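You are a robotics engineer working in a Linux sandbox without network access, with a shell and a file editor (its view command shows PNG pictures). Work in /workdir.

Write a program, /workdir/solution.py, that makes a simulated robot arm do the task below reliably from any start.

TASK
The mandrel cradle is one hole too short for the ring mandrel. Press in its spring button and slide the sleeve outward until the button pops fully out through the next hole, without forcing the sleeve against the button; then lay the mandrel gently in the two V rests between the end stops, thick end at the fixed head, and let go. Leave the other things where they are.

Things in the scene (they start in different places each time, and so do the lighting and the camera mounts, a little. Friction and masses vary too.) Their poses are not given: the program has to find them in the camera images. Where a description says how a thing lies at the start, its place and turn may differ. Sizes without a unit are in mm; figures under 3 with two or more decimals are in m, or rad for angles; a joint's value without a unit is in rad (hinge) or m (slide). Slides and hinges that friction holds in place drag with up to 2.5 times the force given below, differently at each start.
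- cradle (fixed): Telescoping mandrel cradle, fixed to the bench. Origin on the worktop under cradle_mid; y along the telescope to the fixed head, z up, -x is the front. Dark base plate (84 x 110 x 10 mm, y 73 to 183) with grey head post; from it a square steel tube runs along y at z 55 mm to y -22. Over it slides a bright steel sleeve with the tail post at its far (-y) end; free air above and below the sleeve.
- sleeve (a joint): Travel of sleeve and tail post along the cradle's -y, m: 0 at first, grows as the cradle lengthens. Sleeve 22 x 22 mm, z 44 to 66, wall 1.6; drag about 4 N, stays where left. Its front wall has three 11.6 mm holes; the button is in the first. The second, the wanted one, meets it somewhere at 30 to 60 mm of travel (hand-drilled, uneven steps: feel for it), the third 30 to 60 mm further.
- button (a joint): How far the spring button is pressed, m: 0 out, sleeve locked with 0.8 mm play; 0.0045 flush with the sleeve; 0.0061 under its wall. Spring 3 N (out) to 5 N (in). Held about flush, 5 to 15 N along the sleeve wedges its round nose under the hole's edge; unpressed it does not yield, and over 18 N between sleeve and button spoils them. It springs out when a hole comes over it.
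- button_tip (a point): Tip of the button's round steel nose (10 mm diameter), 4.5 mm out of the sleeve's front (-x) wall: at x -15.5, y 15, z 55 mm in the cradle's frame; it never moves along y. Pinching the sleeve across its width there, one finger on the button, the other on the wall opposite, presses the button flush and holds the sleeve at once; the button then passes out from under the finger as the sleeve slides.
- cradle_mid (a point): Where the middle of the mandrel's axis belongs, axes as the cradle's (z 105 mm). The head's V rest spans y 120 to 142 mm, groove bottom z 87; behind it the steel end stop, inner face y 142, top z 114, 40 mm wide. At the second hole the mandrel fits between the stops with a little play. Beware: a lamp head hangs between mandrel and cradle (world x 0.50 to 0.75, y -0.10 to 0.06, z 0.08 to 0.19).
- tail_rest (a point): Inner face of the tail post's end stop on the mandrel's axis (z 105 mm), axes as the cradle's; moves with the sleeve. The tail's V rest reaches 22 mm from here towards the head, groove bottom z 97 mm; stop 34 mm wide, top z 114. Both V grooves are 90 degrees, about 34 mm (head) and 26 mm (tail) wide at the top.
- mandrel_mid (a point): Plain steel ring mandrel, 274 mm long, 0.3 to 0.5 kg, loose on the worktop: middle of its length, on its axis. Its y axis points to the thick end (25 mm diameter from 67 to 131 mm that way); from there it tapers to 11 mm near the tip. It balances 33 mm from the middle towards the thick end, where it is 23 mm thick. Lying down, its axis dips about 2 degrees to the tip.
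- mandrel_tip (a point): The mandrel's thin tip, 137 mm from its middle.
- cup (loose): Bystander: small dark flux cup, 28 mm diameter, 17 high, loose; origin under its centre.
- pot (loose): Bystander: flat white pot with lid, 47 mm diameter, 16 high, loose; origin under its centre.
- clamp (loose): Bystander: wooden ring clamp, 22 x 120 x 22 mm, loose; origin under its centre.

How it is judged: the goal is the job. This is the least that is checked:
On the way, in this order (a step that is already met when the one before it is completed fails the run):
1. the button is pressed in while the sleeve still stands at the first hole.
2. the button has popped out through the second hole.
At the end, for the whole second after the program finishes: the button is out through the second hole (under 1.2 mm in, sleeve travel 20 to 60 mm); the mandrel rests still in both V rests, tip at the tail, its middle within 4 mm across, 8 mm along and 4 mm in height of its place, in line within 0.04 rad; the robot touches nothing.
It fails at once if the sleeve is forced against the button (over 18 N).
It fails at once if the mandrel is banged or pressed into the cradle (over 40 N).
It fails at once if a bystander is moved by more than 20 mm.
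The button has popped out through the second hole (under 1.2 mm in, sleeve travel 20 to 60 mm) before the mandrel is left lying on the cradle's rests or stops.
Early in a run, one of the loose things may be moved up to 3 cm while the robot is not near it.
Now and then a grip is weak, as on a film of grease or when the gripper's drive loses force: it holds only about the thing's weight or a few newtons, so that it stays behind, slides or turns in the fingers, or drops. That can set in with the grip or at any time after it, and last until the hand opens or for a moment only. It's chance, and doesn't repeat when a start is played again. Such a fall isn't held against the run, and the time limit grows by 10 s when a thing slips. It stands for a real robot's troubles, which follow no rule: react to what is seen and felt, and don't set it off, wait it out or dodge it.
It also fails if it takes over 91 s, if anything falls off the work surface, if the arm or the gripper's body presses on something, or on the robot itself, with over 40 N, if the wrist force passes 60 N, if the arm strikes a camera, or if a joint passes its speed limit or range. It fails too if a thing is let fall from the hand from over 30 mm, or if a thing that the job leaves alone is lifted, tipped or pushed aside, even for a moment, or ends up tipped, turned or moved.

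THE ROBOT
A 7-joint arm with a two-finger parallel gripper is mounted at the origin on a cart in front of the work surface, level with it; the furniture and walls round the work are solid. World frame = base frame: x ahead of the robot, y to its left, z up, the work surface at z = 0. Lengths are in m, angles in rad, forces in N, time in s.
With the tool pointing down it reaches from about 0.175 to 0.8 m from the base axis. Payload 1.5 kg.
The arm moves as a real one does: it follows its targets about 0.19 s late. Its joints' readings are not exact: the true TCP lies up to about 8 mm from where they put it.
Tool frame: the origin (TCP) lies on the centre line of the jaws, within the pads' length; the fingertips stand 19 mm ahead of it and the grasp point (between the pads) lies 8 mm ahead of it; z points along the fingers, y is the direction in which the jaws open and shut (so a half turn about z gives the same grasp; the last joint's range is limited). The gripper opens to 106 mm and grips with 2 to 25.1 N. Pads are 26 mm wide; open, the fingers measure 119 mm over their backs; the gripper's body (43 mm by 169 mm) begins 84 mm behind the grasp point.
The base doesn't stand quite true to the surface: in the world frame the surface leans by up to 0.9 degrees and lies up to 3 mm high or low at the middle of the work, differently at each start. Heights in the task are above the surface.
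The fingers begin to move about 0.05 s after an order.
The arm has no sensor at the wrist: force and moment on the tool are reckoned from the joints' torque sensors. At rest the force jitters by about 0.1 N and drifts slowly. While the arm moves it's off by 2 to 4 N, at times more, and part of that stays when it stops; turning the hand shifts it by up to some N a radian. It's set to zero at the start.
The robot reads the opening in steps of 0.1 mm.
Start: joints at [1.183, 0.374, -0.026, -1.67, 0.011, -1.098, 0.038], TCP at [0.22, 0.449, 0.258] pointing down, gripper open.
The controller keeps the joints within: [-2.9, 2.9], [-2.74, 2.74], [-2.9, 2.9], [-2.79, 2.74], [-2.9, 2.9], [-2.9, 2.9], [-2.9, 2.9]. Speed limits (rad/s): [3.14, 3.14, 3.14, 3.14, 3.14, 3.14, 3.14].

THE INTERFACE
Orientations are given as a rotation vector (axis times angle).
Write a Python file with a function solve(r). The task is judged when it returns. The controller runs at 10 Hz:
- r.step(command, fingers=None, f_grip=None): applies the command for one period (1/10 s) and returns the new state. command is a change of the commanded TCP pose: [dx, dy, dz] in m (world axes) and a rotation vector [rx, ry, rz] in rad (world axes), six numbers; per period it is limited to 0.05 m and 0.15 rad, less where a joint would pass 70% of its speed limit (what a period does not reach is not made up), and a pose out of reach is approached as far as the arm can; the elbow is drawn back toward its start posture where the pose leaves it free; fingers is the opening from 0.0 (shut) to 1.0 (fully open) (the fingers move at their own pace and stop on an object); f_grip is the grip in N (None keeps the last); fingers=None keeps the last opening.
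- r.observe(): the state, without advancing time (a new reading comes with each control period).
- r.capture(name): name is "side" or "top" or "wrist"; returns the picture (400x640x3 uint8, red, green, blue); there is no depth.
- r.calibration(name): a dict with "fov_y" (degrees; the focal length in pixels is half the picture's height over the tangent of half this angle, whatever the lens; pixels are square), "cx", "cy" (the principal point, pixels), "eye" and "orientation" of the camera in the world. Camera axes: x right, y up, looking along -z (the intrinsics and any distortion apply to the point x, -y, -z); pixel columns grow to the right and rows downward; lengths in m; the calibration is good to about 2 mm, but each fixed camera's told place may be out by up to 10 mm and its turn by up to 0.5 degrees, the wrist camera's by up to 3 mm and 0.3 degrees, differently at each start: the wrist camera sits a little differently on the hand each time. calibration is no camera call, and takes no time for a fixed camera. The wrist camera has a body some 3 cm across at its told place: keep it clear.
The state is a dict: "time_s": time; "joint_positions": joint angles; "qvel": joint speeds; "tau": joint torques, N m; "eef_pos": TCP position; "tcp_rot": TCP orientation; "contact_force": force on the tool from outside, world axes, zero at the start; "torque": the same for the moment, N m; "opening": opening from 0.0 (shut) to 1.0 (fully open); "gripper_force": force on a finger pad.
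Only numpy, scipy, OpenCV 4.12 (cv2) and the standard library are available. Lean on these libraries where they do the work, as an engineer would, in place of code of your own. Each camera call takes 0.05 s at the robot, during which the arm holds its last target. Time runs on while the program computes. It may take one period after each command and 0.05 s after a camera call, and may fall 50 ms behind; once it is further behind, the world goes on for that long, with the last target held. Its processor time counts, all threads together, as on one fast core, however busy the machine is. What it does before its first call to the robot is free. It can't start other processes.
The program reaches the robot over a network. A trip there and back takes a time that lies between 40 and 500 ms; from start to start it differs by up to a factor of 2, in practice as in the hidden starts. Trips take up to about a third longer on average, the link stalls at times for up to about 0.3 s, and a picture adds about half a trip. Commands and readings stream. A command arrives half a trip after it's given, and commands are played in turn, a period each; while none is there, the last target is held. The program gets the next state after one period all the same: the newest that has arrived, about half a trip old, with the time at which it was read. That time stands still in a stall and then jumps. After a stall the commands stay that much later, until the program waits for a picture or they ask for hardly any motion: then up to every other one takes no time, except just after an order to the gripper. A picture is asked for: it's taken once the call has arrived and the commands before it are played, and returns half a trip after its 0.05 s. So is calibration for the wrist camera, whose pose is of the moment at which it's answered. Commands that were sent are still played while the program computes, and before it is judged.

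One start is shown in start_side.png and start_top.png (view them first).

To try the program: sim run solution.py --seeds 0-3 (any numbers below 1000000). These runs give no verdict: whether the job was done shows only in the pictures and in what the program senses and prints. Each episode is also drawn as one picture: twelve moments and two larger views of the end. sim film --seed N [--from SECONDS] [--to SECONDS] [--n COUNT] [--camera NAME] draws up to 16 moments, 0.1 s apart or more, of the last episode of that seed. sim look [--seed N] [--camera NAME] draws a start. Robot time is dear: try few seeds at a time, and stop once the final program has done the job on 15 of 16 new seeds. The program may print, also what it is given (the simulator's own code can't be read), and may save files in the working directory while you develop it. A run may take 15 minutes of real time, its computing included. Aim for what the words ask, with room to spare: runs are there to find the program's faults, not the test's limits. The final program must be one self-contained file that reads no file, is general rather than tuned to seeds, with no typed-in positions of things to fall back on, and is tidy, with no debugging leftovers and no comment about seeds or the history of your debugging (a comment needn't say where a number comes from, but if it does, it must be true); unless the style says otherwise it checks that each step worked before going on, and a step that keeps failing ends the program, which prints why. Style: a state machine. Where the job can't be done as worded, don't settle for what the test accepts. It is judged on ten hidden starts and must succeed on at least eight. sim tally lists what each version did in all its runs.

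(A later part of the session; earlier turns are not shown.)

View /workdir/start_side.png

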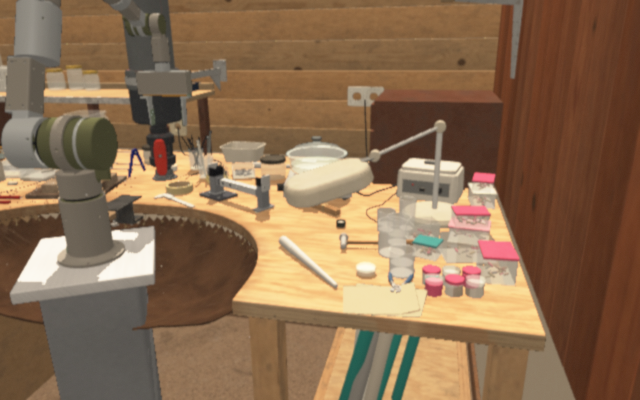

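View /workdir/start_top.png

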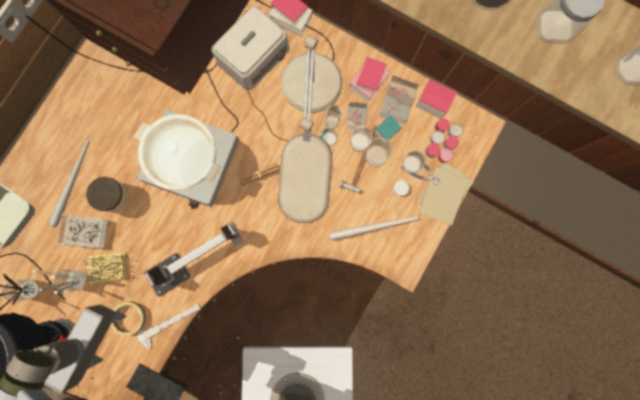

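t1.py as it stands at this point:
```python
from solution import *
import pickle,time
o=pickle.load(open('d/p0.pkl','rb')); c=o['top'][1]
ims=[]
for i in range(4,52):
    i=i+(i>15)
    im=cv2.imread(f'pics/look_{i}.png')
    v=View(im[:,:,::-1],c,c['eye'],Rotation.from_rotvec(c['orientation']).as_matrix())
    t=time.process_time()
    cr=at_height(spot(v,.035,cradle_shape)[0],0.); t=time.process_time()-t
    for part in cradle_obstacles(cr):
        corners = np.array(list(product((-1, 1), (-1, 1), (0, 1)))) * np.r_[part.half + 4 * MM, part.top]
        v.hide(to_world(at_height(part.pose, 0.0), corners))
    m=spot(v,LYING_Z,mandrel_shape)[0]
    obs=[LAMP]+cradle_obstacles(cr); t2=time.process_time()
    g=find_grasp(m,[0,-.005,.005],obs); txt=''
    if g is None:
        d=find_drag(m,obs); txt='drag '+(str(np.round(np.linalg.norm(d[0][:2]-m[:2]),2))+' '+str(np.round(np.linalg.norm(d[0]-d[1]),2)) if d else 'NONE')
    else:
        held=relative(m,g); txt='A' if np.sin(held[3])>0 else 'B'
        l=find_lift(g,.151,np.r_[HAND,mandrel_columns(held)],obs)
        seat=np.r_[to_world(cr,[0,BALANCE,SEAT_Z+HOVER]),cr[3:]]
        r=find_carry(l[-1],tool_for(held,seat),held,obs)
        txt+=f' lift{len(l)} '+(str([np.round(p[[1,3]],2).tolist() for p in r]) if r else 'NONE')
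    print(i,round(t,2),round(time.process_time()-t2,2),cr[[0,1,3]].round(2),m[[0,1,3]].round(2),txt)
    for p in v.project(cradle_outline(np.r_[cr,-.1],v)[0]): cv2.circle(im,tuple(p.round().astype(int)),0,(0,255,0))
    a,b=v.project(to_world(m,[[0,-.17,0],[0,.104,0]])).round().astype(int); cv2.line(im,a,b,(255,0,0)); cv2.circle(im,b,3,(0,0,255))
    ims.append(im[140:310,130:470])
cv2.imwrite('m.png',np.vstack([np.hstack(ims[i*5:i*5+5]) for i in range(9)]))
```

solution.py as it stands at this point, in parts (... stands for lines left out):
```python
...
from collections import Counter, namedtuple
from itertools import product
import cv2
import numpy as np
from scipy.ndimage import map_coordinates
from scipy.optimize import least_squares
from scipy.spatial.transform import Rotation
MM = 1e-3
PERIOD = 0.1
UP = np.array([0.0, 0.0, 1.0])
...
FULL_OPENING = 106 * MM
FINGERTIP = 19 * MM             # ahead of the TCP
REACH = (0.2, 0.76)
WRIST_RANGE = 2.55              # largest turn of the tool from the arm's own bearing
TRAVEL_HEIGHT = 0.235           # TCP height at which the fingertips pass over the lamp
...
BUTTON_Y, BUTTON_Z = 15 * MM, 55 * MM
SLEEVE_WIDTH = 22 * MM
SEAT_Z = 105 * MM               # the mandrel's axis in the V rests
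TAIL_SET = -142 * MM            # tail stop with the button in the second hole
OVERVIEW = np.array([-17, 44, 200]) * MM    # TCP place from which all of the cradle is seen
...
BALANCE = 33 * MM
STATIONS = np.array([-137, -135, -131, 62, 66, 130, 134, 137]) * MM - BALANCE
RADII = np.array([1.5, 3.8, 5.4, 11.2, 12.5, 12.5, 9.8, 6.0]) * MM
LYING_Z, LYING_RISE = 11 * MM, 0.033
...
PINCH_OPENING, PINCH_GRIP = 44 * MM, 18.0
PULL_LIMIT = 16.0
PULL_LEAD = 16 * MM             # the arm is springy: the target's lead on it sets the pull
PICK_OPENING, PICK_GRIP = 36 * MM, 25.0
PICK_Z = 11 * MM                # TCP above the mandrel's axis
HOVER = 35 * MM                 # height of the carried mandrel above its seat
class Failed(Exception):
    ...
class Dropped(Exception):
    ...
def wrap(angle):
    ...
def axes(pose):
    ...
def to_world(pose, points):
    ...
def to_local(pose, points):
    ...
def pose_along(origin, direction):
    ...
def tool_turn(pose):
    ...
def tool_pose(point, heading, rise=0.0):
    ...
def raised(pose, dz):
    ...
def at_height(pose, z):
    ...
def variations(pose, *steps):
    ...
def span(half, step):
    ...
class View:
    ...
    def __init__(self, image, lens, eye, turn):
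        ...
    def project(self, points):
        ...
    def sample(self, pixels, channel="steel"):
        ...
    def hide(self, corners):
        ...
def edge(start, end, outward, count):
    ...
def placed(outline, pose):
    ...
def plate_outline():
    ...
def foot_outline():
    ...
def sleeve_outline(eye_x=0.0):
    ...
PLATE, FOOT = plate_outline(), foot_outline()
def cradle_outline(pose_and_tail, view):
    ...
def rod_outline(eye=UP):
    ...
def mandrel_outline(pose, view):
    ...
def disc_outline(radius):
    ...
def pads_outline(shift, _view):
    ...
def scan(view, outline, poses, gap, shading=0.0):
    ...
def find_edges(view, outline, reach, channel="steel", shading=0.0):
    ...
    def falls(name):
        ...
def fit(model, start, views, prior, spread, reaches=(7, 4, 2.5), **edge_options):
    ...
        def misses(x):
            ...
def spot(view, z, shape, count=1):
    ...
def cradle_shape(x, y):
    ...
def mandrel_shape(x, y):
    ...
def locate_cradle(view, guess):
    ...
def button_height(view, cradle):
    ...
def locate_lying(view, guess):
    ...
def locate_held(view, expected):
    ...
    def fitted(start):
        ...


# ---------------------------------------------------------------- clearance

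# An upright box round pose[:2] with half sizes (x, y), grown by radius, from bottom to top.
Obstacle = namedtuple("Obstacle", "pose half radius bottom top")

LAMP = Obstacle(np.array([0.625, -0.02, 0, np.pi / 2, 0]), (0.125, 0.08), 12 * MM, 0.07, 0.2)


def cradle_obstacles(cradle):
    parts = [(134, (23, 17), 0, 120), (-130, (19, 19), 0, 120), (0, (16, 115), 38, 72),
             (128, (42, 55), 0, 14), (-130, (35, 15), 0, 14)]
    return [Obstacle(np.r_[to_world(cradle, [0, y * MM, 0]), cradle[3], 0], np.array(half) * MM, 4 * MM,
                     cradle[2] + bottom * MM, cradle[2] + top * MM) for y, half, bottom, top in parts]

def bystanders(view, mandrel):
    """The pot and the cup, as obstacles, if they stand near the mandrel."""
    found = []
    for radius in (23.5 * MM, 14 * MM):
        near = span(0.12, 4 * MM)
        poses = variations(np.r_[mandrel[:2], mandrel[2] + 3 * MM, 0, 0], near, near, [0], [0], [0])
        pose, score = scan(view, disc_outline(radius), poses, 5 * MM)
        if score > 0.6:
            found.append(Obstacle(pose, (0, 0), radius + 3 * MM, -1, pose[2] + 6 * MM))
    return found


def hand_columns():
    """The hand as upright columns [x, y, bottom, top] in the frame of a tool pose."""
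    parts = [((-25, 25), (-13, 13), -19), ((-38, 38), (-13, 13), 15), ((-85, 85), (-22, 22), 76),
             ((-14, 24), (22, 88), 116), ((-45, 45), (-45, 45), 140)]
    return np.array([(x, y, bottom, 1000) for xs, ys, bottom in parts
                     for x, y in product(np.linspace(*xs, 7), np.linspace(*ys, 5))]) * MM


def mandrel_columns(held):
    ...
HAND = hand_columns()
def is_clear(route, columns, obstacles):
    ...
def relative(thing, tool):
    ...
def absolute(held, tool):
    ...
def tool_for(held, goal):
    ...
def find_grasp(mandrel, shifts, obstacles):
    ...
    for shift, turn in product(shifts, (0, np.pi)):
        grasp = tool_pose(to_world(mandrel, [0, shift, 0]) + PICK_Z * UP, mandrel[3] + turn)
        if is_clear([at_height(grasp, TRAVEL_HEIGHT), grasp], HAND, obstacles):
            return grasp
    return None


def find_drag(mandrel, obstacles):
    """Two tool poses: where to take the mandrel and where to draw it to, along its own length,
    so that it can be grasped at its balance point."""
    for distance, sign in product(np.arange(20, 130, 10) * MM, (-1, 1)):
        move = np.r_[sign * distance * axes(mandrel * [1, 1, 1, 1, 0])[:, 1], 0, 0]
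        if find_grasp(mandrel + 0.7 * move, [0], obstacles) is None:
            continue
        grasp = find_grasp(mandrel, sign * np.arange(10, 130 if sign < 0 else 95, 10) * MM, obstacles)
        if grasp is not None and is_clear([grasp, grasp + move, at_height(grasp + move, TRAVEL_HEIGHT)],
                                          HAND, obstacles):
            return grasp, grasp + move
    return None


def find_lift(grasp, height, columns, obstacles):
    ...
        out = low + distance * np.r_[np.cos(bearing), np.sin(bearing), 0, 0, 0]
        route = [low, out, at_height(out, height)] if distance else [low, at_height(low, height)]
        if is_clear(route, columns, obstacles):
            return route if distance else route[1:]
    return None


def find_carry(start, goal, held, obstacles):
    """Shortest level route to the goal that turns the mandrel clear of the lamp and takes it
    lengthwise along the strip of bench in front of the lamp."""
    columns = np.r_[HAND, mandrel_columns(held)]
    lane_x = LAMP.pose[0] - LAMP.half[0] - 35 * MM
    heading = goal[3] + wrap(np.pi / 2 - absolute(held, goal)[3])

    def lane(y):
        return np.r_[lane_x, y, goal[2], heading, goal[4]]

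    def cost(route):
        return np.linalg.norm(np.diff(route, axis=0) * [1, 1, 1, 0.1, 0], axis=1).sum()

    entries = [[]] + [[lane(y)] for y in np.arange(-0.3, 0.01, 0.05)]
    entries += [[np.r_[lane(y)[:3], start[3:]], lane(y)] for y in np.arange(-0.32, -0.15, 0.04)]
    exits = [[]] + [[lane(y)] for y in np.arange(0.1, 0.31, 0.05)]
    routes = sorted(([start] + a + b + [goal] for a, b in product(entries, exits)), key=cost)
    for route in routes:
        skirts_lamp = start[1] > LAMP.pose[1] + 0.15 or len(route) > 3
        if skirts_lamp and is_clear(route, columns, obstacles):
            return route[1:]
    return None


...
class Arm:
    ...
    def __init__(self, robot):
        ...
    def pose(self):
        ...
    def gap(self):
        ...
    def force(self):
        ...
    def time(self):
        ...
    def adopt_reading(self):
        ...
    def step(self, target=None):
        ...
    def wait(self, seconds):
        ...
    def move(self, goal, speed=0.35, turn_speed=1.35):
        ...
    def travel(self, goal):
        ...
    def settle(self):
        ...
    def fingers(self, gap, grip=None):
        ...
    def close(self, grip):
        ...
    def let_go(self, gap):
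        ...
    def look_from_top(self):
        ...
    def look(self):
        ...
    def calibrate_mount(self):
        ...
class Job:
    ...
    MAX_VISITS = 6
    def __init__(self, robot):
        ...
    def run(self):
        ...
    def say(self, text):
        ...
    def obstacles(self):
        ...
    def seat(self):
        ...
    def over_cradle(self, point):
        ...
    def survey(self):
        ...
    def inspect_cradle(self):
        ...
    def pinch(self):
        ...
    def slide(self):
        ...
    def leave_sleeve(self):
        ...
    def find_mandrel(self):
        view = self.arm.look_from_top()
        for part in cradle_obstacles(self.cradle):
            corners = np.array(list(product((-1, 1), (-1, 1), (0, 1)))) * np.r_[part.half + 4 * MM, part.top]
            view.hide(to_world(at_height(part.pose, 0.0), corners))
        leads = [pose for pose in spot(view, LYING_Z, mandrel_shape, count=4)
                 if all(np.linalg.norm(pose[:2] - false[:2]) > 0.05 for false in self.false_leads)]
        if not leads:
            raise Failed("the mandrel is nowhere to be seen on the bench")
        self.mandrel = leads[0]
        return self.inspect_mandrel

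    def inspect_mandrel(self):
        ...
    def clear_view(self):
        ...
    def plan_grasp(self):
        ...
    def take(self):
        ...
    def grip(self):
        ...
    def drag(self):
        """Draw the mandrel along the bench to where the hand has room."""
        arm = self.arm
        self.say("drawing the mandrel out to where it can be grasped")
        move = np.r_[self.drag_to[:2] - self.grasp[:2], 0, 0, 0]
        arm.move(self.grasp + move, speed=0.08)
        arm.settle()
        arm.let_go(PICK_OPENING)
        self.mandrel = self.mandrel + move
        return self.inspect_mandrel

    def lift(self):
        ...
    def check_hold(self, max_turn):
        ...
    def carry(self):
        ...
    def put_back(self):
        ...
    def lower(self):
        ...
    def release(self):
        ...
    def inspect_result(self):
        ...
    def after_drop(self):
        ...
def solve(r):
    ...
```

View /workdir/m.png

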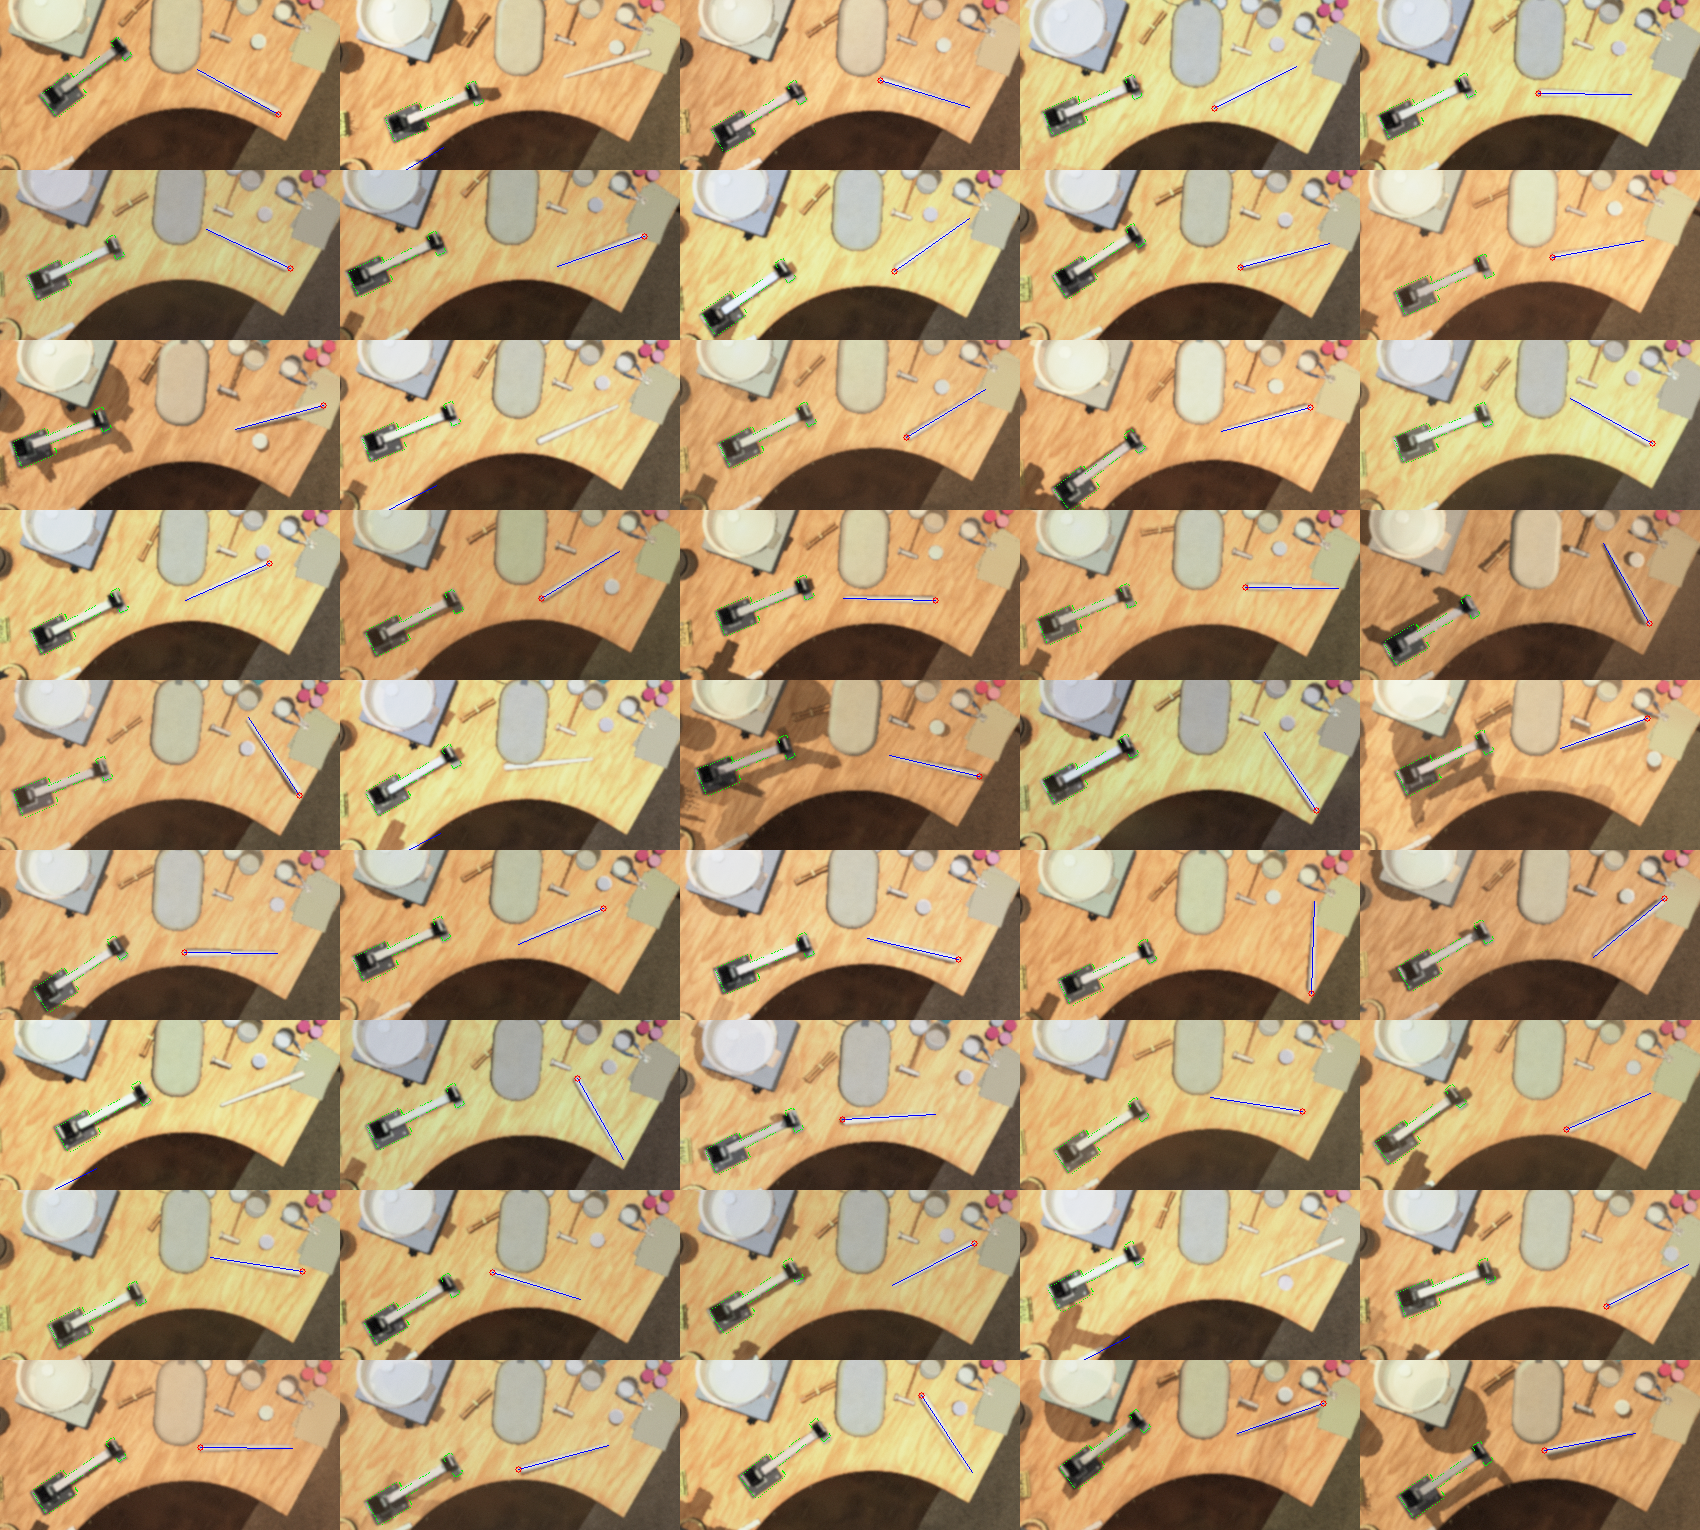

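```bash
cd /workdir; python3 - <<'E'
s=open('solution.py').read()
def rep(a,b,n=1):
    global s
    assert s.count(a)>=1,a
    s=s.replace(a,b)
rep('''12 * MM, 0.07, 0.2)
''','''12 * MM, 0.07, 0.2)
LANE_X = LAMP.pose[0] - LAMP.half[0] - 47 * MM      # the way past the front of the lamp
''')
rep('''((-25, 25), (-13, 13), -19), ((-38, 38), (-13, 13), 15), ((-85, 85), (-22, 22), 76),
             ((-14, 24)''','''((-26, 26), (-13, 13), -19), ((-33, 33), (-13, 13), 15), ((-85, 85), (-22, 22), 70),
             ((-14, 24)''')
a=s.index('def find_drag'); b=s.index('def find_carry')
s=s[:a]+'''def ways_out(pose):
    """Level moves: first the short ones, and those towards the lane and away from the lamp."""
    best = np.arctan2(min(-0.1, -0.25 - pose[1]), LANE_X - pose[0])
    options = sorted(product(np.arange(0.015, 0.16, 0.015), span(2.8, 0.4)),
                     key=lambda option: option[0] + 0.05 * abs(option[1]))
    return [length * np.r_[np.cos(best + off), np.sin(best + off), 0, 0, 0] for length, off in options]


def find_drag(mandrel, obstacles):
    """A clear grasp off the balance point, and the move along the bench after which there is
    room at the balance point."""
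    grasp = find_grasp(mandrel, sorted(np.arange(-130, 95, 10) * MM, key=abs), obstacles)
    if grasp is None:
        return None
    columns = np.r_[HAND, mandrel_columns(relative(mandrel, grasp))]
    for move in ways_out(mandrel):
        spare = 10 * MM * move / np.linalg.norm(move)
        end = grasp + move + spare
        if (find_grasp(mandrel + move, [0], obstacles) is not None
                and is_clear([grasp + spare, end], columns, obstacles)
                and is_clear([end, at_height(end, TRAVEL_HEIGHT)], HAND, obstacles)):
            return grasp, move + spare
    return None


def find_lift(grasp, height, columns, obstacles):
    """Route up to the height: straight, or first sideways from under what hangs over it."""
    low = raised(grasp, 30 * MM)
    if is_clear([low, at_height(low, height)], columns, obstacles):
        return [at_height(low, height)]
    for move in ways_out(grasp):
        route = [low, low + move, at_height(low + move, height)]
        if is_clear(route, columns, obstacles):
            return route
    return None


'''+s[b:]
rep('''    lane_x = LAMP.pose[0] - LAMP.half[0] - 35 * MM
''','')
rep('np.r_[lane_x,','np.r_[LANE_X,')
rep('''        move = np.r_[self.drag_to[:2] - self.grasp[:2], 0, 0, 0]
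        arm.move(self.grasp + move, speed=0.08)''','''        arm.move(self.grasp + self.drag_by, speed=0.08)''')
rep('self.mandrel + move\n','self.mandrel + self.drag_by\n')
rep('drag_to','drag_by')
rep('''        leads = [pose for pose in spot(view, LYING_Z, mandrel_shape, count=4)
''','''        leads = spot(view, LYING_Z, mandrel_shape, count=6)
        if self.mandrel is None:    # it starts beyond the lamp; rods on the cradle's side are other tools
            self.false_leads = [pose for pose in leads if pose[1] > LAMP.pose[1] + 2 * LAMP.half[1]]
        leads = [pose for pose in leads
''')
rep("near = span(0.12, 4 * MM)","near = span(0.2, 5 * MM)")
open('solution.py','w').write(s)
t=open('t1.py').read()
t=t.replace("m=spot(v,LYING_Z,mandrel_shape)[0]","m=[p for p in spot(v,LYING_Z,mandrel_shape,6) if p[1]<.14][0]").replace("str(np.round(np.linalg.norm(d[0]-d[1]),2))","str(np.round(d[1][:2],3))")
open('t1.py','w').write(t)
E
python3 t1.py
cat > t2.py <<'E'
from solution import *
import pickle,time
out,log=pickle.load(open('d/p1.pkl','rb'))
def mk(i):
    im,c,s=out[i]; return View(im,c,c['eye'],Rotation.from_rotvec(c['orientation']).as_matrix())
def draw(i,v,o,**k):
    im=cv2.resize(out[i][0][:,:,::-1],None,fx=2,fy=2,interpolation=cv2.INTER_CUBIC)
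    rim,n,seen,found=find_edges(v,o,3,**k); px=v.project(o[0])
    for p in px: cv2.circle(im,tuple((p*2+.5).round().astype(int)),1,(0,0,255),-1)
    print(np.round(np.where(found,np.sum((rim-px)*n,1),np.nan),1).tolist())
    return im
ims=[]
for i in (0,1,2,10):
    im,c,s=out[i]; R=Rotation.from_rotvec(s['tcp_rot']).inv()
    v=View(im,c,R.apply(c['eye']-s['eef_pos']),(R*Rotation.from_rotvec(c['orientation'])).as_matrix())
    x,q=fit(pads_outline,np.zeros(3),[v],np.zeros(3),[.003]*3,reaches=(12,7,4,2.5),channel='green'); print(x*1e3,q)
ims.append(draw(10,v,pads_outline(x,v),channel='green'))
for i in (1,2):
    v=mk(i);t=time.process_time(); c,tail,q=locate_cradle(v,np.array([.51,.24,0,2.15,0])); print(c,tail,q,button_height(v,c),time.process_time()-t)
    ims.append(draw(i,v,cradle_outline(np.r_[c,tail],v)))
for i in (8,9,10):
    v=mk(i);t=time.process_time(); m,q=locate_lying(v,np.array([.43,-.22,0.011,-2.09,0])); print(m,q,time.process_time()-t,bystanders(v,m),time.process_time()-t)
    ims.append(draw(i,v,mandrel_outline(m,v)))
cv2.imwrite('m.png',np.vstack([np.hstack([ims[0][:,200:1000],ims[1][:,440:840],ims[2][:,440:840]]),np.hstack([ims[4][:,260:1060],ims[5][:,200:1000]])]))
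E
python3 t2.py
```

View /workdir/m.png

```text
4 0.41 0.06 [0.53 0.23 2.23] [ 0.43 -0.22 -2.09] A lift3 [[-0.28, -2.09], [-0.28, 1.57], [0.25, 1.57], [0.25, 2.23]]
5 0.39 0.02 [0.42 0.2  1.95] [ 0.54 -0.31 -1.33] A lift1 [[-0.2, 1.57], [0.1, 1.57], [0.23, 1.95]]
6 0.4 0.01 [0.41 0.25 2.09] [ 0.45 -0.18  1.26] B lift3 [[-0.1, -1.57], [0.1, -1.57], [0.28, -1.05]]
7 0.4 0.01 [0.44 0.26 1.95] [ 0.45 -0.15  2.02] drag 0.02 [ 0.002 -0.04 ]
8 0.38 0.01 [0.44 0.28 2.02] [ 0.44 -0.12  1.54] drag 0.04 [ 0.004 -0.055]
9 0.38 0.05 [0.46 0.26 2.02] [ 0.47 -0.25 -2.02] A lift3 [[-0.28, -2.02], [-0.28, 1.57], [0.2, 1.57], [0.29, 2.02]]
10 0.38 0.02 [0.47 0.31 2.02] [ 0.49 -0.29 -1.26] A lift1 [[-0.2, 1.57], [0.15, 1.57], [0.34, 2.02]]
11 0.4 0.01 [0.38 0.28 2.16] [ 0.48 -0.2   2.16] B lift1 [[-0.15, -1.57], [0.1, -1.57], [0.31, -0.98]]
12 0.39 0.02 [0.48 0.25 2.16] [ 0.46 -0.24  1.82] A lift1 [[-0.05, 1.57], [0.25, 1.57], [0.28, 2.16]]
13 0.39 0.01 [0.41 0.23 1.95] [ 0.48 -0.16  1.75] drag 0.01 [-0.007 -0.024]
14 0.35 0.02 [0.46 0.3  1.95] [ 0.5  -0.34 -1.33] A lift1 [[-0.2, 1.57], [0.15, 1.57], [0.33, 1.95]]
15 0.36 0.01 [0.48 0.27 1.95] [ 0.46 -0.16  1.95] A lift1 [[-0.1, 1.57], [0.2, 1.57], [0.29, 1.95]]
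17 0.36 0.01 [0.47 0.22 2.02] [ 0.48 -0.24  2.09] B lift1 [[-0.15, -1.57], [0.25, -1.57], [0.25, -1.12]]
18 0.36 0.03 [0.37 0.25 2.23] [ 0.49 -0.24 -1.33] A lift1 [[-0.25, 1.57], [0.1, 1.57], [0.27, 2.23]]
19 0.36 0.05 [0.47 0.23 1.95] [ 0.46 -0.26 -2.09] A lift3 [[-0.28, -2.09], [-0.28, 1.57], [0.25, 1.57], [0.26, 1.95]]
20 0.36 0.03 [0.42 0.24 2.02] [ 0.52 -0.19 -1.19] A lift3 [[-0.25, 1.57], [0.1, 1.57], [0.27, 2.02]]
21 0.35 0.01 [0.42 0.26 2.02] [ 0.51 -0.17  2.09] drag 0.01 [-0.013 -0.022]
22 0.36 0.01 [0.46 0.23 1.95] [ 0.46 -0.14 -1.61] drag 0.02 [-0.001 -0.04 ]
23 0.39 0.01 [0.44 0.28 1.95] [ 0.49 -0.26  1.54] A lift1 [[-0.15, 1.57], [0.1, 1.57], [0.31, 1.95]]
24 0.39 0.03 [0.4  0.27 2.09] [ 0.47 -0.29 -2.65] A lift1 [[-0.25, 1.57], [0.1, 1.57], [0.3, 2.09]]
25 0.39 0.02 [0.43 0.29 1.95] [ 0.46 -0.31 -2.58] A lift1 [[-0.2, 1.57], [0.1, 1.57], [0.32, 1.95]]
26 0.37 0.02 [0.46 0.26 2.09] [ 0.47 -0.07  1.68] drag 0.09 [-0.011 -0.099]
27 0.34 0.02 [0.5  0.28 1.95] [ 0.46 -0.27 -1.82] A lift3 [[-0.2, 1.57], [0.2, 1.57], [0.31, 1.95]]
28 0.38 0.03 [0.49 0.27 2.09] [ 0.42 -0.3  -2.58] A lift1 [[-0.2, 1.57], [0.25, 1.57], [0.3, 2.09]]
29 0.37 0.03 [0.5  0.23 2.02] [ 0.57 -0.24 -1.26] A lift3 [[-0.25, 1.57], [0.25, 1.57], [0.26, 2.02]]
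30 0.37 0.0 [0.39 0.24 2.16] [ 0.42 -0.13  1.54] A lift1 [[-0.0, 1.57], [0.1, 1.57], [0.27, 2.16]]
31 0.36 0.04 [0.46 0.3  2.02] [ 0.51 -0.17 -1.19] A lift3 [[-0.25, 1.57], [0.15, 1.57], [0.33, 2.02]]
32 0.36 0.03 [0.41 0.23 1.95] [ 0.42 -0.2  -1.82] A lift1 [[-0.25, 1.57], [0.1, 1.57], [0.26, 1.95]]
33 0.35 0.02 [0.39 0.22 2.02] [ 0.4  -0.35  3.07] A lift1 [[-0.2, 1.57], [0.1, 1.57], [0.25, 2.02]]
34 0.35 0.02 [0.44 0.23 2.09] [ 0.51 -0.31 -0.91] A lift1 [[-0.2, 1.57], [0.2, 1.57], [0.26, 2.09]]
35 0.36 0.06 [0.46 0.18 2.09] [ 0.52 -0.29 -1.19] A lift1 NONE
36 0.35 0.01 [0.46 0.26 2.02] [ 0.46 -0.24  0.49] A lift1 [[-0.2, 1.57], [0.2, 1.57], [0.29, 2.02]]
37 0.35 0.02 [0.39 0.26 2.02] [ 0.43 -0.07  1.61] drag 0.07 [ 0.01  -0.084]
38 0.34 0.02 [0.41 0.24 2.16] [ 0.46 -0.22 -1.75] A lift3 [[-0.24, -1.75], [-0.24, 1.57], [0.27, 2.16]]
39 0.34 0.01 [0.45 0.3  2.23] [ 0.44 -0.19  1.95] A lift1 [[-0.0, 1.57], [0.2, 1.57], [0.33, 2.23]]
40 0.35 0.01 [0.38 0.19 2.02] [ 0.49 -0.28 -1.75] A lift3 [[-0.2, 1.57], [0.1, 1.57], [0.22, 2.02]]
41 0.34 0.02 [0.4  0.27 2.09] [ 0.45 -0.03  1.26] drag 0.08 [-0.037 -0.093]
42 0.35 0.02 [0.44 0.26 2.16] [ 0.51 -0.26 -1.12] A lift1 [[-0.25, 1.57], [0.2, 1.57], [0.28, 2.16]]
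43 0.35 0.02 [0.5  0.26 2.09] [ 0.52 -0.34 -1.19] A lift1 [[-0.2, 1.57], [0.25, 1.57], [0.28, 2.09]]
44 0.34 0.01 [0.46 0.22 1.95] [ 0.42 -0.3   2.02] B lift1 [[-0.0, -1.57], [0.2, -1.57], [0.25, -1.19]]
45 0.35 0.0 [0.41 0.25 2.16] [ 0.46 -0.18  1.54] A lift1 [[-0.16, 1.54], [-0.16, 1.57], [0.28, 2.16]]
46 0.34 0.01 [0.37 0.26 2.09] [ 0.42 -0.11  1.82] drag 0.05 [ 0.011 -0.054]
47 0.34 0.04 [0.46 0.17 2.23] [ 0.53 -0.26  0.56] A lift1 NONE
48 0.35 0.03 [0.49 0.23 2.23] [ 0.56 -0.29 -1.26] A lift1 [[-0.25, 1.57], [0.25, 1.57], [0.26, 2.23]]
49 0.35 0.01 [0.4  0.23 2.16] [ 0.47 -0.13  1.75] drag 0.04 [-0.009 -0.054]
50 0.36 0.01 [0.42 0.23 2.16] [ 0.48 -0.2   1.61] B lift3 [[-0.15, -1.57], [0.1, -1.57], [0.26, -0.98]]
51 0.35 0.02 [0.46 0.26 2.02] [ 0.45 -0.32 -2.02] A lift1 [[-0.2, 1.57], [0.2, 1.57], [0.29, 2.02]]
52 0.39 0.02 [0.37 0.23 2.16] [ 0.45 -0.27 -1.61] A lift1 [[-0.2, 1.57], [0.1, 1.57], [0.26, 2.16]]
[-2.41143576 -1.82592292 -2.80867873] 0.8541666666666666
[-2.24852007 -1.65906061 -2.93610938] 0.71875
[ 1.84454368 -1.66688474 -2.98790106] 0.4166666666666667
[ 2.30266012 -1.74698998 -2.79229631] 0.5208333333333334
[0.8, 0.3, 0.4, 0.7, 0.4, 0.8, 0.2, 0.4, 0.5, 0.4, 0.0, nan, 0.1, 0.2, 0.3, 0.5, 0.5, 0.3, 0.4, 0.3, 0.5, 0.3, nan, nan, 0.7, 0.4, -0.0, -0.4, -0.7, -1.0, -1.2, -1.4, -1.7, -2.1, -2.2, -3.5, nan, nan, nan, nan, nan, nan, nan, nan, nan, nan, nan, nan, 1.1, 0.7, 0.9, 1.1, 1.3, 0.8, 1.1, 1.4, 0.8, 1.1, 1.2, nan, 0.0, 0.3, -0.3, 0.0, 0.3, -0.1, 0.0, nan, -0.2, 0.1, nan, nan, 3.5, 3.4, 2.9, 2.4, 1.9, 1.6, 1.4, 0.9, 0.5, 0.2, -0.2, -3.5, nan, nan, nan, nan, nan, nan, nan, nan, nan, nan, nan, 3.5]
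[ 0.52606544  0.22823689 -0.00712915  2.21564664  0.02566021] -0.11445750440611406 0.9912280701754386 0.00402595968503362 0.08598043300000002
[0.2, 0.2, 0.1, 0.1, 0.1, 0.1, -0.1, -0.0, -0.1, -0.0, -0.1, -0.1, -0.1, -0.2, 0.1, 0.2, 0.3, 0.2, 0.1, 0.1, 0.3, 0.3, 0.2, 0.0, 0.0, 0.1, 0.2, 0.0, -0.1, -0.1, -0.0, -0.0, -0.1, -0.1, 0.0, -0.2, -0.5, -0.5, -0.2, -0.2, -0.4, -0.4, -0.1, -0.1, -0.3, -0.3, -0.1, -0.1, -0.4, 0.0, 0.0, 0.1, 0.1, 0.1, 0.1, 0.1, 0.0, 0.0, 0.0, 0.0, -0.0, -0.1, -0.0, -0.1, -0.3, -0.3, -0.3, -0.3, -0.4, -0.4, -0.4, -0.4, 0.8, 0.7, 0.6, 0.6, 0.6, 0.6, 0.6, 0.6, 0.8, 0.8, 0.8, 1.0, 0.8, 0.8, 1.0, 0.8, 0.6, 0.8, 0.8, 0.9, 0.9, 0.9, -0.2, -0.2, -0.2, -0.2, -1.1, -1.1, -1.0, -0.5, -0.4, -0.5, -0.5, -0.5, -0.5, -0.2, -0.2, -0.2, -0.3, -1.1, -1.0, -1.2]
[ 0.52618797  0.22688782 -0.00749189  2.21412056  0.0347812 ] -0.11703621956996413 0.9035087719298246 0.004235605737810546 0.06623792500000003
[0.4, 0.4, 0.4, 0.4, 0.1, 0.1, 0.0, 0.1, 0.1, -0.1, -0.2, -0.1, -0.2, -0.3, 0.2, 0.4, 0.2, 0.2, 0.4, 0.2, 0.3, 0.3, -0.0, -0.0, -0.0, -0.1, -0.3, -0.1, -0.3, -0.3, -0.3, -0.3, -0.2, -0.2, -0.3, -0.3, -0.5, -0.2, -0.4, -0.3, -0.3, -0.5, -0.2, -0.5, -0.2, -0.4, -0.3, -0.5, -0.5, 0.1, 0.1, 0.2, 0.2, 0.1, 0.1, 0.1, 0.2, 0.1, 0.1, -0.0, -0.0, -0.1, -0.2, -0.2, -0.4, -0.5, -0.4, -0.3, -0.2, -0.2, -0.3, -0.8, 0.7, 0.8, 0.9, 1.0, 1.1, 1.0, 1.1, 1.0, 1.1, 1.2, 1.1, 1.1, 1.1, 0.9, 1.3, 0.9, 1.0, 1.4, 1.3, 1.3, 1.3, 1.1, -0.3, -0.4, -0.4, -0.4, -1.3, -1.3, -1.2, -0.8, -0.2, -0.3, -0.4, -0.4, -0.4, 0.1, 0.0, 0.0, -0.0, -1.8, -1.8, -1.9]
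[ 0.44173256 -0.21817514  0.01283481 -2.06315136  0.02926419] 1.0 0.1324975610000001 [Obstacle(pose=array([ 0.40173256, -0.29817514,  0.01583481,  0.        ,  0.        ]), half=(0, 0), radius=0.017, bottom=-1, top=np.float64(0.02183481294228616))] 0.18504051099999996
[-0.0, 0.0, 0.3, 0.0, 0.0, -0.0, -0.0, -0.1, -0.0, 0.3, 0.0, -0.0, -0.1, -0.1, -0.1, -0.0, 0.3, -0.1, 0.0, 0.0, 0.0, -0.1, 0.0, 0.3, 0.3, 0.1, -0.0, 0.0, -0.0, 0.0, 0.3, 0.3, 0.2, -0.2, -0.2, -0.1, -0.1, -0.1, -0.1, -0.1, -0.1, -0.1, -0.1, -0.1, -0.1, -0.3, 0.1, 0.1, 0.0, -0.3, 0.0, 0.0, 0.1, 0.1, -0.1, 0.0, 0.1, -0.1, -0.3, 0.1, -0.0, 0.1, 0.3, 0.1, 0.1, 0.1, 0.1, 0.3, 0.2, 0.1, 0.2, 0.3, 0.2, 0.1, 0.2, 0.3, 0.3, 0.1, -0.3, -0.3, -0.3, -0.3, -0.3, -0.2, -0.1, -0.0, -0.2, -0.1, -0.0, -0.1, -0.0, 0.0, 0.0, 0.0, 0.0, -0.0, -0.0, 0.0, 0.0, 0.0, -0.0, -0.0, -0.0, -0.0]
[ 0.44090855 -0.21981302  0.01268952 -2.06693405  0.01621282] 1.0 0.14573218600000004 [Obstacle(pose=array([ 0.40090855, -0.29981302,  0.01568952,  0.        ,  0.        ]), half=(0, 0), radius=0.017, bottom=-1, top=np.float64(0.02168952033210362))] 0.199915187
[-0.3, 0.1, 0.0, -0.0, -0.0, 0.1, -0.1, 0.3, -0.0, -0.0, 0.0, -0.1, -0.0, 0.3, 0.1, 0.0, 0.0, -0.0, 0.1, 0.2, 0.3, 0.2, -0.0, 0.1, 0.1, 0.1, 0.3, 0.3, 0.1, 0.1, 0.0, 0.1, 0.4, 0.0, -0.1, -0.1, -0.0, -0.1, -0.1, -0.0, -0.3, -0.3, -0.3, -0.1, -0.3, 0.0, -0.3, -0.0, 0.1, -0.1, -0.0, 0.0, 0.0, 0.0, 0.0, -0.0, 0.3, -0.0, -0.0, 0.3, 0.0, 0.1, 0.2, 0.2, 0.1, 0.1, 0.3, 0.1, 0.2, 0.1, 0.1, 0.2, 0.4, 0.1, 0.2, 0.4, 0.2, 0.2, 0.1, -0.1, -0.2, -0.2, -0.3, -0.3, -0.3, -0.3, -0.2, -0.2, -0.1, -0.1, -0.1, -0.0, 0.0, 0.0, 0.0, 0.0, -0.0, -0.0, -0.0, 0.0, 0.0, 0.0, -0.0, -0.0]
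[ 4.44836083e-01 -2.21097621e-01  1.32801237e-02 -2.06128810e+00
  1.24408001e-04] 1.0 0.143473886 [Obstacle(pose=array([ 0.60483608, -0.25609762,  0.01628012,  0.        ,  0.        ]), half=(0, 0), radius=0.0265, bottom=-1, top=np.float64(0.02228012373645389)), Obstacle(pose=array([ 0.40483608, -0.30109762,  0.01628012,  0.        ,  0.        ]), half=(0, 0), radius=0.017, bottom=-1, top=np.float64(0.02228012373645389))] 0.19600132599999998
[nan, -0.0, -0.3, 0.0, -0.1, -0.2, 0.0, -0.3, 0.0, -0.1, -0.0, -0.0, -0.2, -0.0, -0.3, 0.0, -0.0, 0.1, 0.0, 0.1, 0.2, -0.0, -0.2, -0.1, -0.2, -0.0, -0.1, -0.0, -0.1, 0.2, 0.1, 0.1, 0.4, -0.3, -0.0, -0.3, 0.1, 0.0, -0.2, -0.1, 0.0, -0.0, 0.3, -0.0, -0.0, nan, -0.3, -0.1, -0.1, -0.0, -0.1, -0.1, -0.2, -0.3, -0.3, -0.2, -0.1, 0.0, -0.1, -0.1, -0.1, -0.0, -0.3, -0.2, 0.3, 0.1, 0.1, 0.0, 0.0, -0.1, 0.3, 0.4, 0.3, 0.2, 0.0, 0.1, 0.1, 0.3, -0.1, -0.1, -0.1, -0.1, -0.0, 0.1, -0.2, -0.3, -0.4, -0.2, -0.1, -0.0, nan, nan, nan, nan, nan, nan, nan, -0.0, -0.0, -0.0, 0.0, 0.0, 0.0, 0.0]
```

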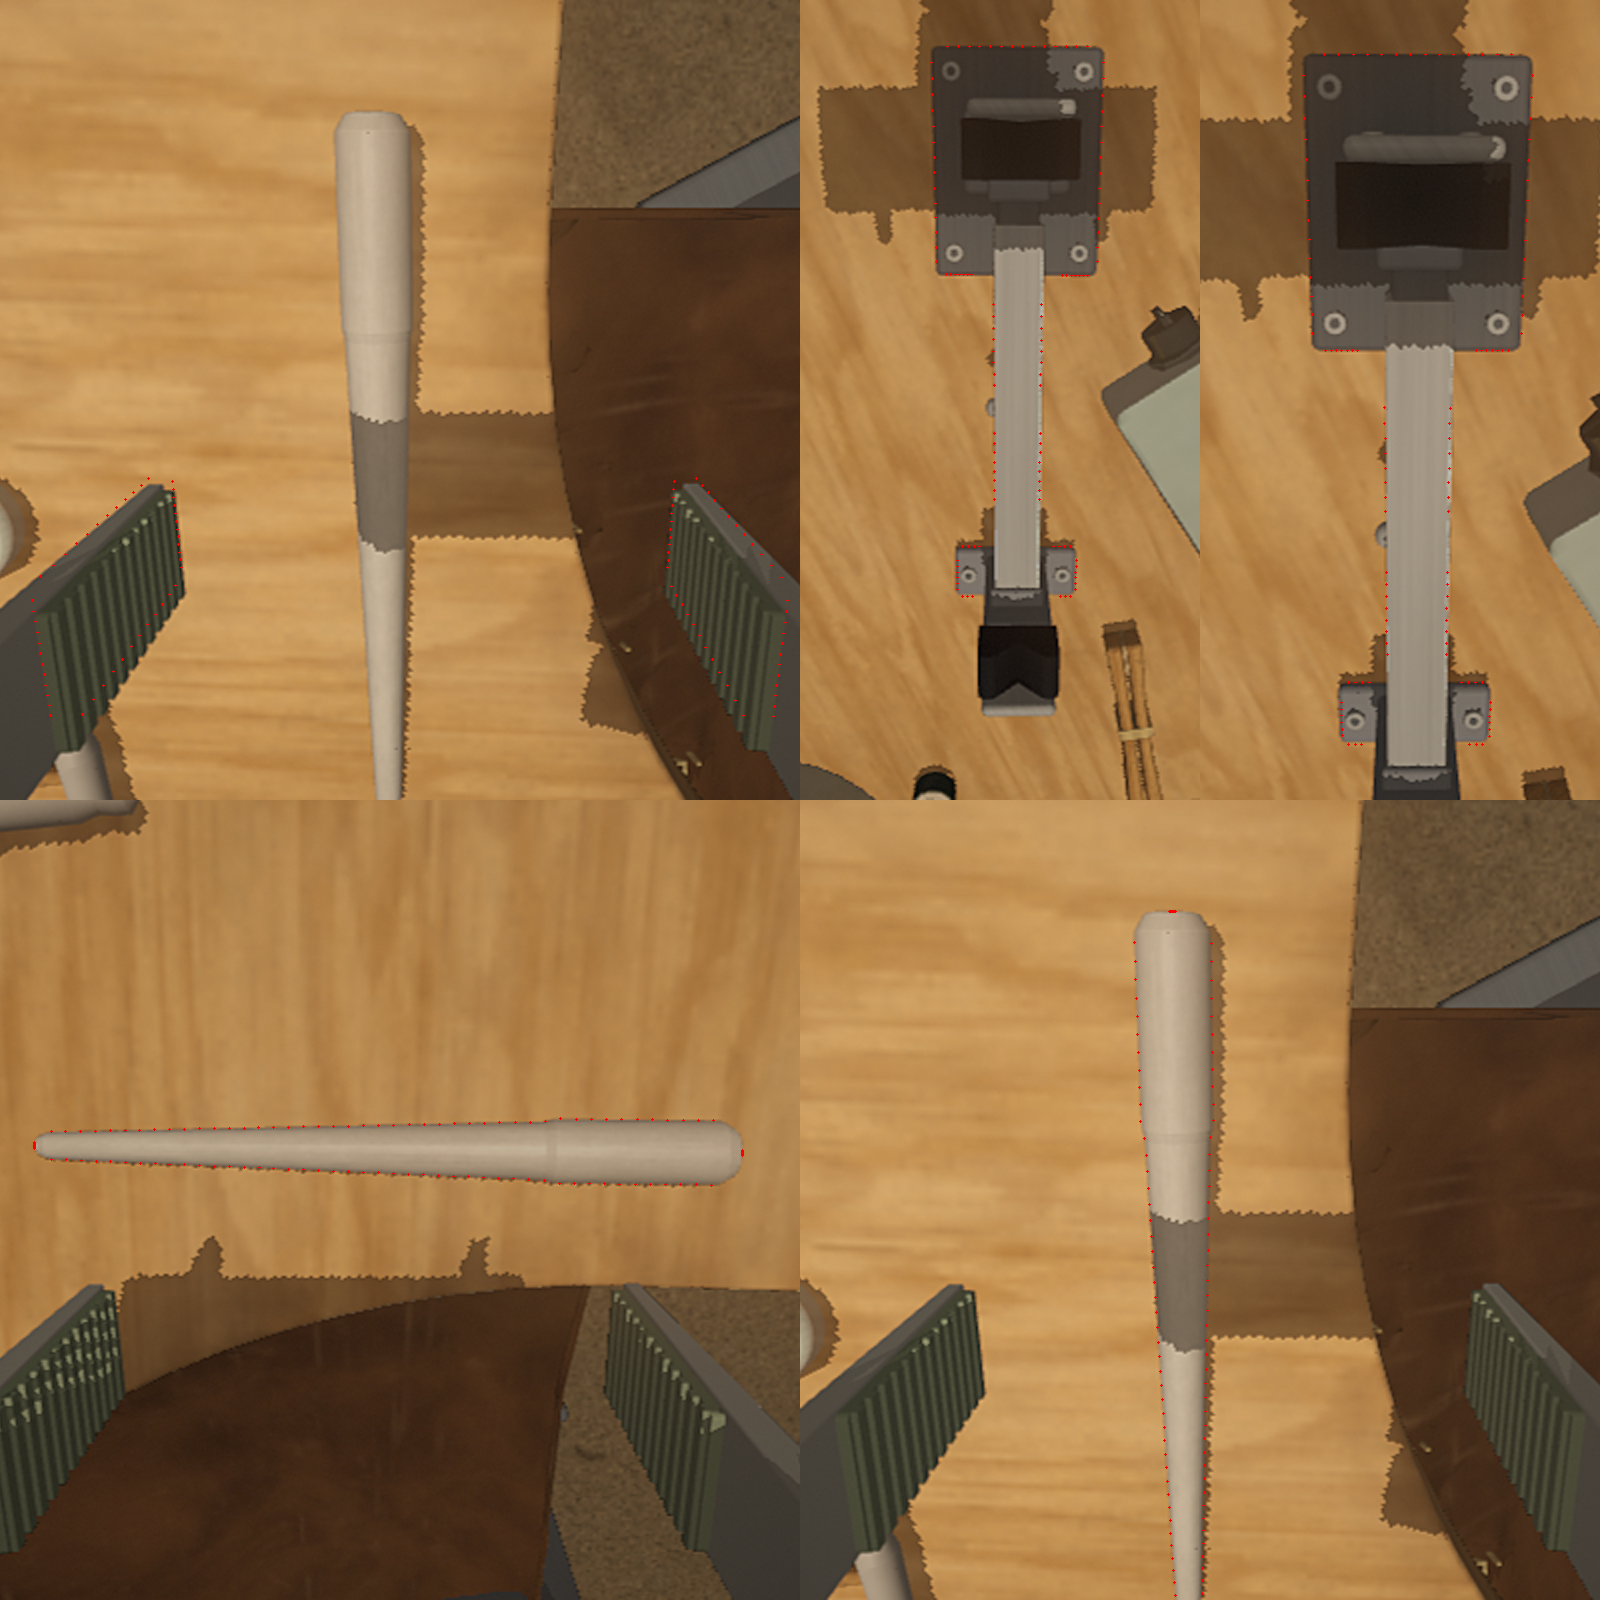

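```bash
cd /workdir; cat > t3.py <<'E'
from solution import *
import pickle
out,log=pickle.load(open('d/p1.pkl','rb'))
def mk(i):
    im,c,s=out[i]; R=Rotation.from_rotvec(s['tcp_rot'])
    return View(im,c,c['eye']+R.apply([.0023,.0017,.0028]),Rotation.from_rotvec(c['orientation']).as_matrix())
vs=[mk(i) for i in (1,2)]
# screws as an independent check on depth and pitch
def model(x,v):
    ins,hw,y0,y1,sw,roll=x[5:11]; P=[]
    P=[edge((-34,183-ins,9),(34,183-ins,9),(0,1,0),14)]
    for s in(-1,1):
        P+=[edge(((42-ins)*s,80,9),((42-ins)*s,176,9),(s,0,0),14),edge((24*s,73+ins,9),(37*s,73+ins,9),(0,-1,0),7)]
        t=-109.5
        P+=[edge((hw*s,t+2,9),(hw*s,t+19,9),(s,0,0),6),edge((22*s,t+y1,1),(31*s,t+y1,1),(0,1,0),4),edge((26*s,t+y0,9),(31*s,t+y0,9),(0,-1,0),3)]
        P+=[edge((sw*s+roll,-30,66),(sw*s+roll,4,66),(s,0,0),8),edge((sw*s+roll,28,66),(sw*s+roll,66,66),(s,0,0),8)]
    return placed(np.concatenate(P,axis=1),x[:5])
x0=np.array([.526,.228,-.006,2.215,.02,.3,34.5,-5,22,11,0])
for sp in (.0001,.02):
  x,q=fit(model,x0,vs,x0*[1,1,1,1,.8,1,1,1,1,1,1],[.01,.01,.01,.05,sp,3,3,8,8,2,2]); print(x.round(4),q)
E
python3 t3.py
```

```text
[ 5.25700e-01  2.29800e-01 -0.00000e+00  2.21230e+00  1.61000e-02
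  1.19720e+00  3.40296e+01  5.78400e-01  2.65354e+01  1.08493e+01
  8.76100e-01] 0.9956140350877193
[5.25700e-01 2.29900e-01 1.00000e-04 2.21240e+00 2.08000e-02 1.30530e+00
 3.40638e+01 3.44500e-01 2.63638e+01 1.08406e+01 8.69800e-01] 0.9956140350877193
```

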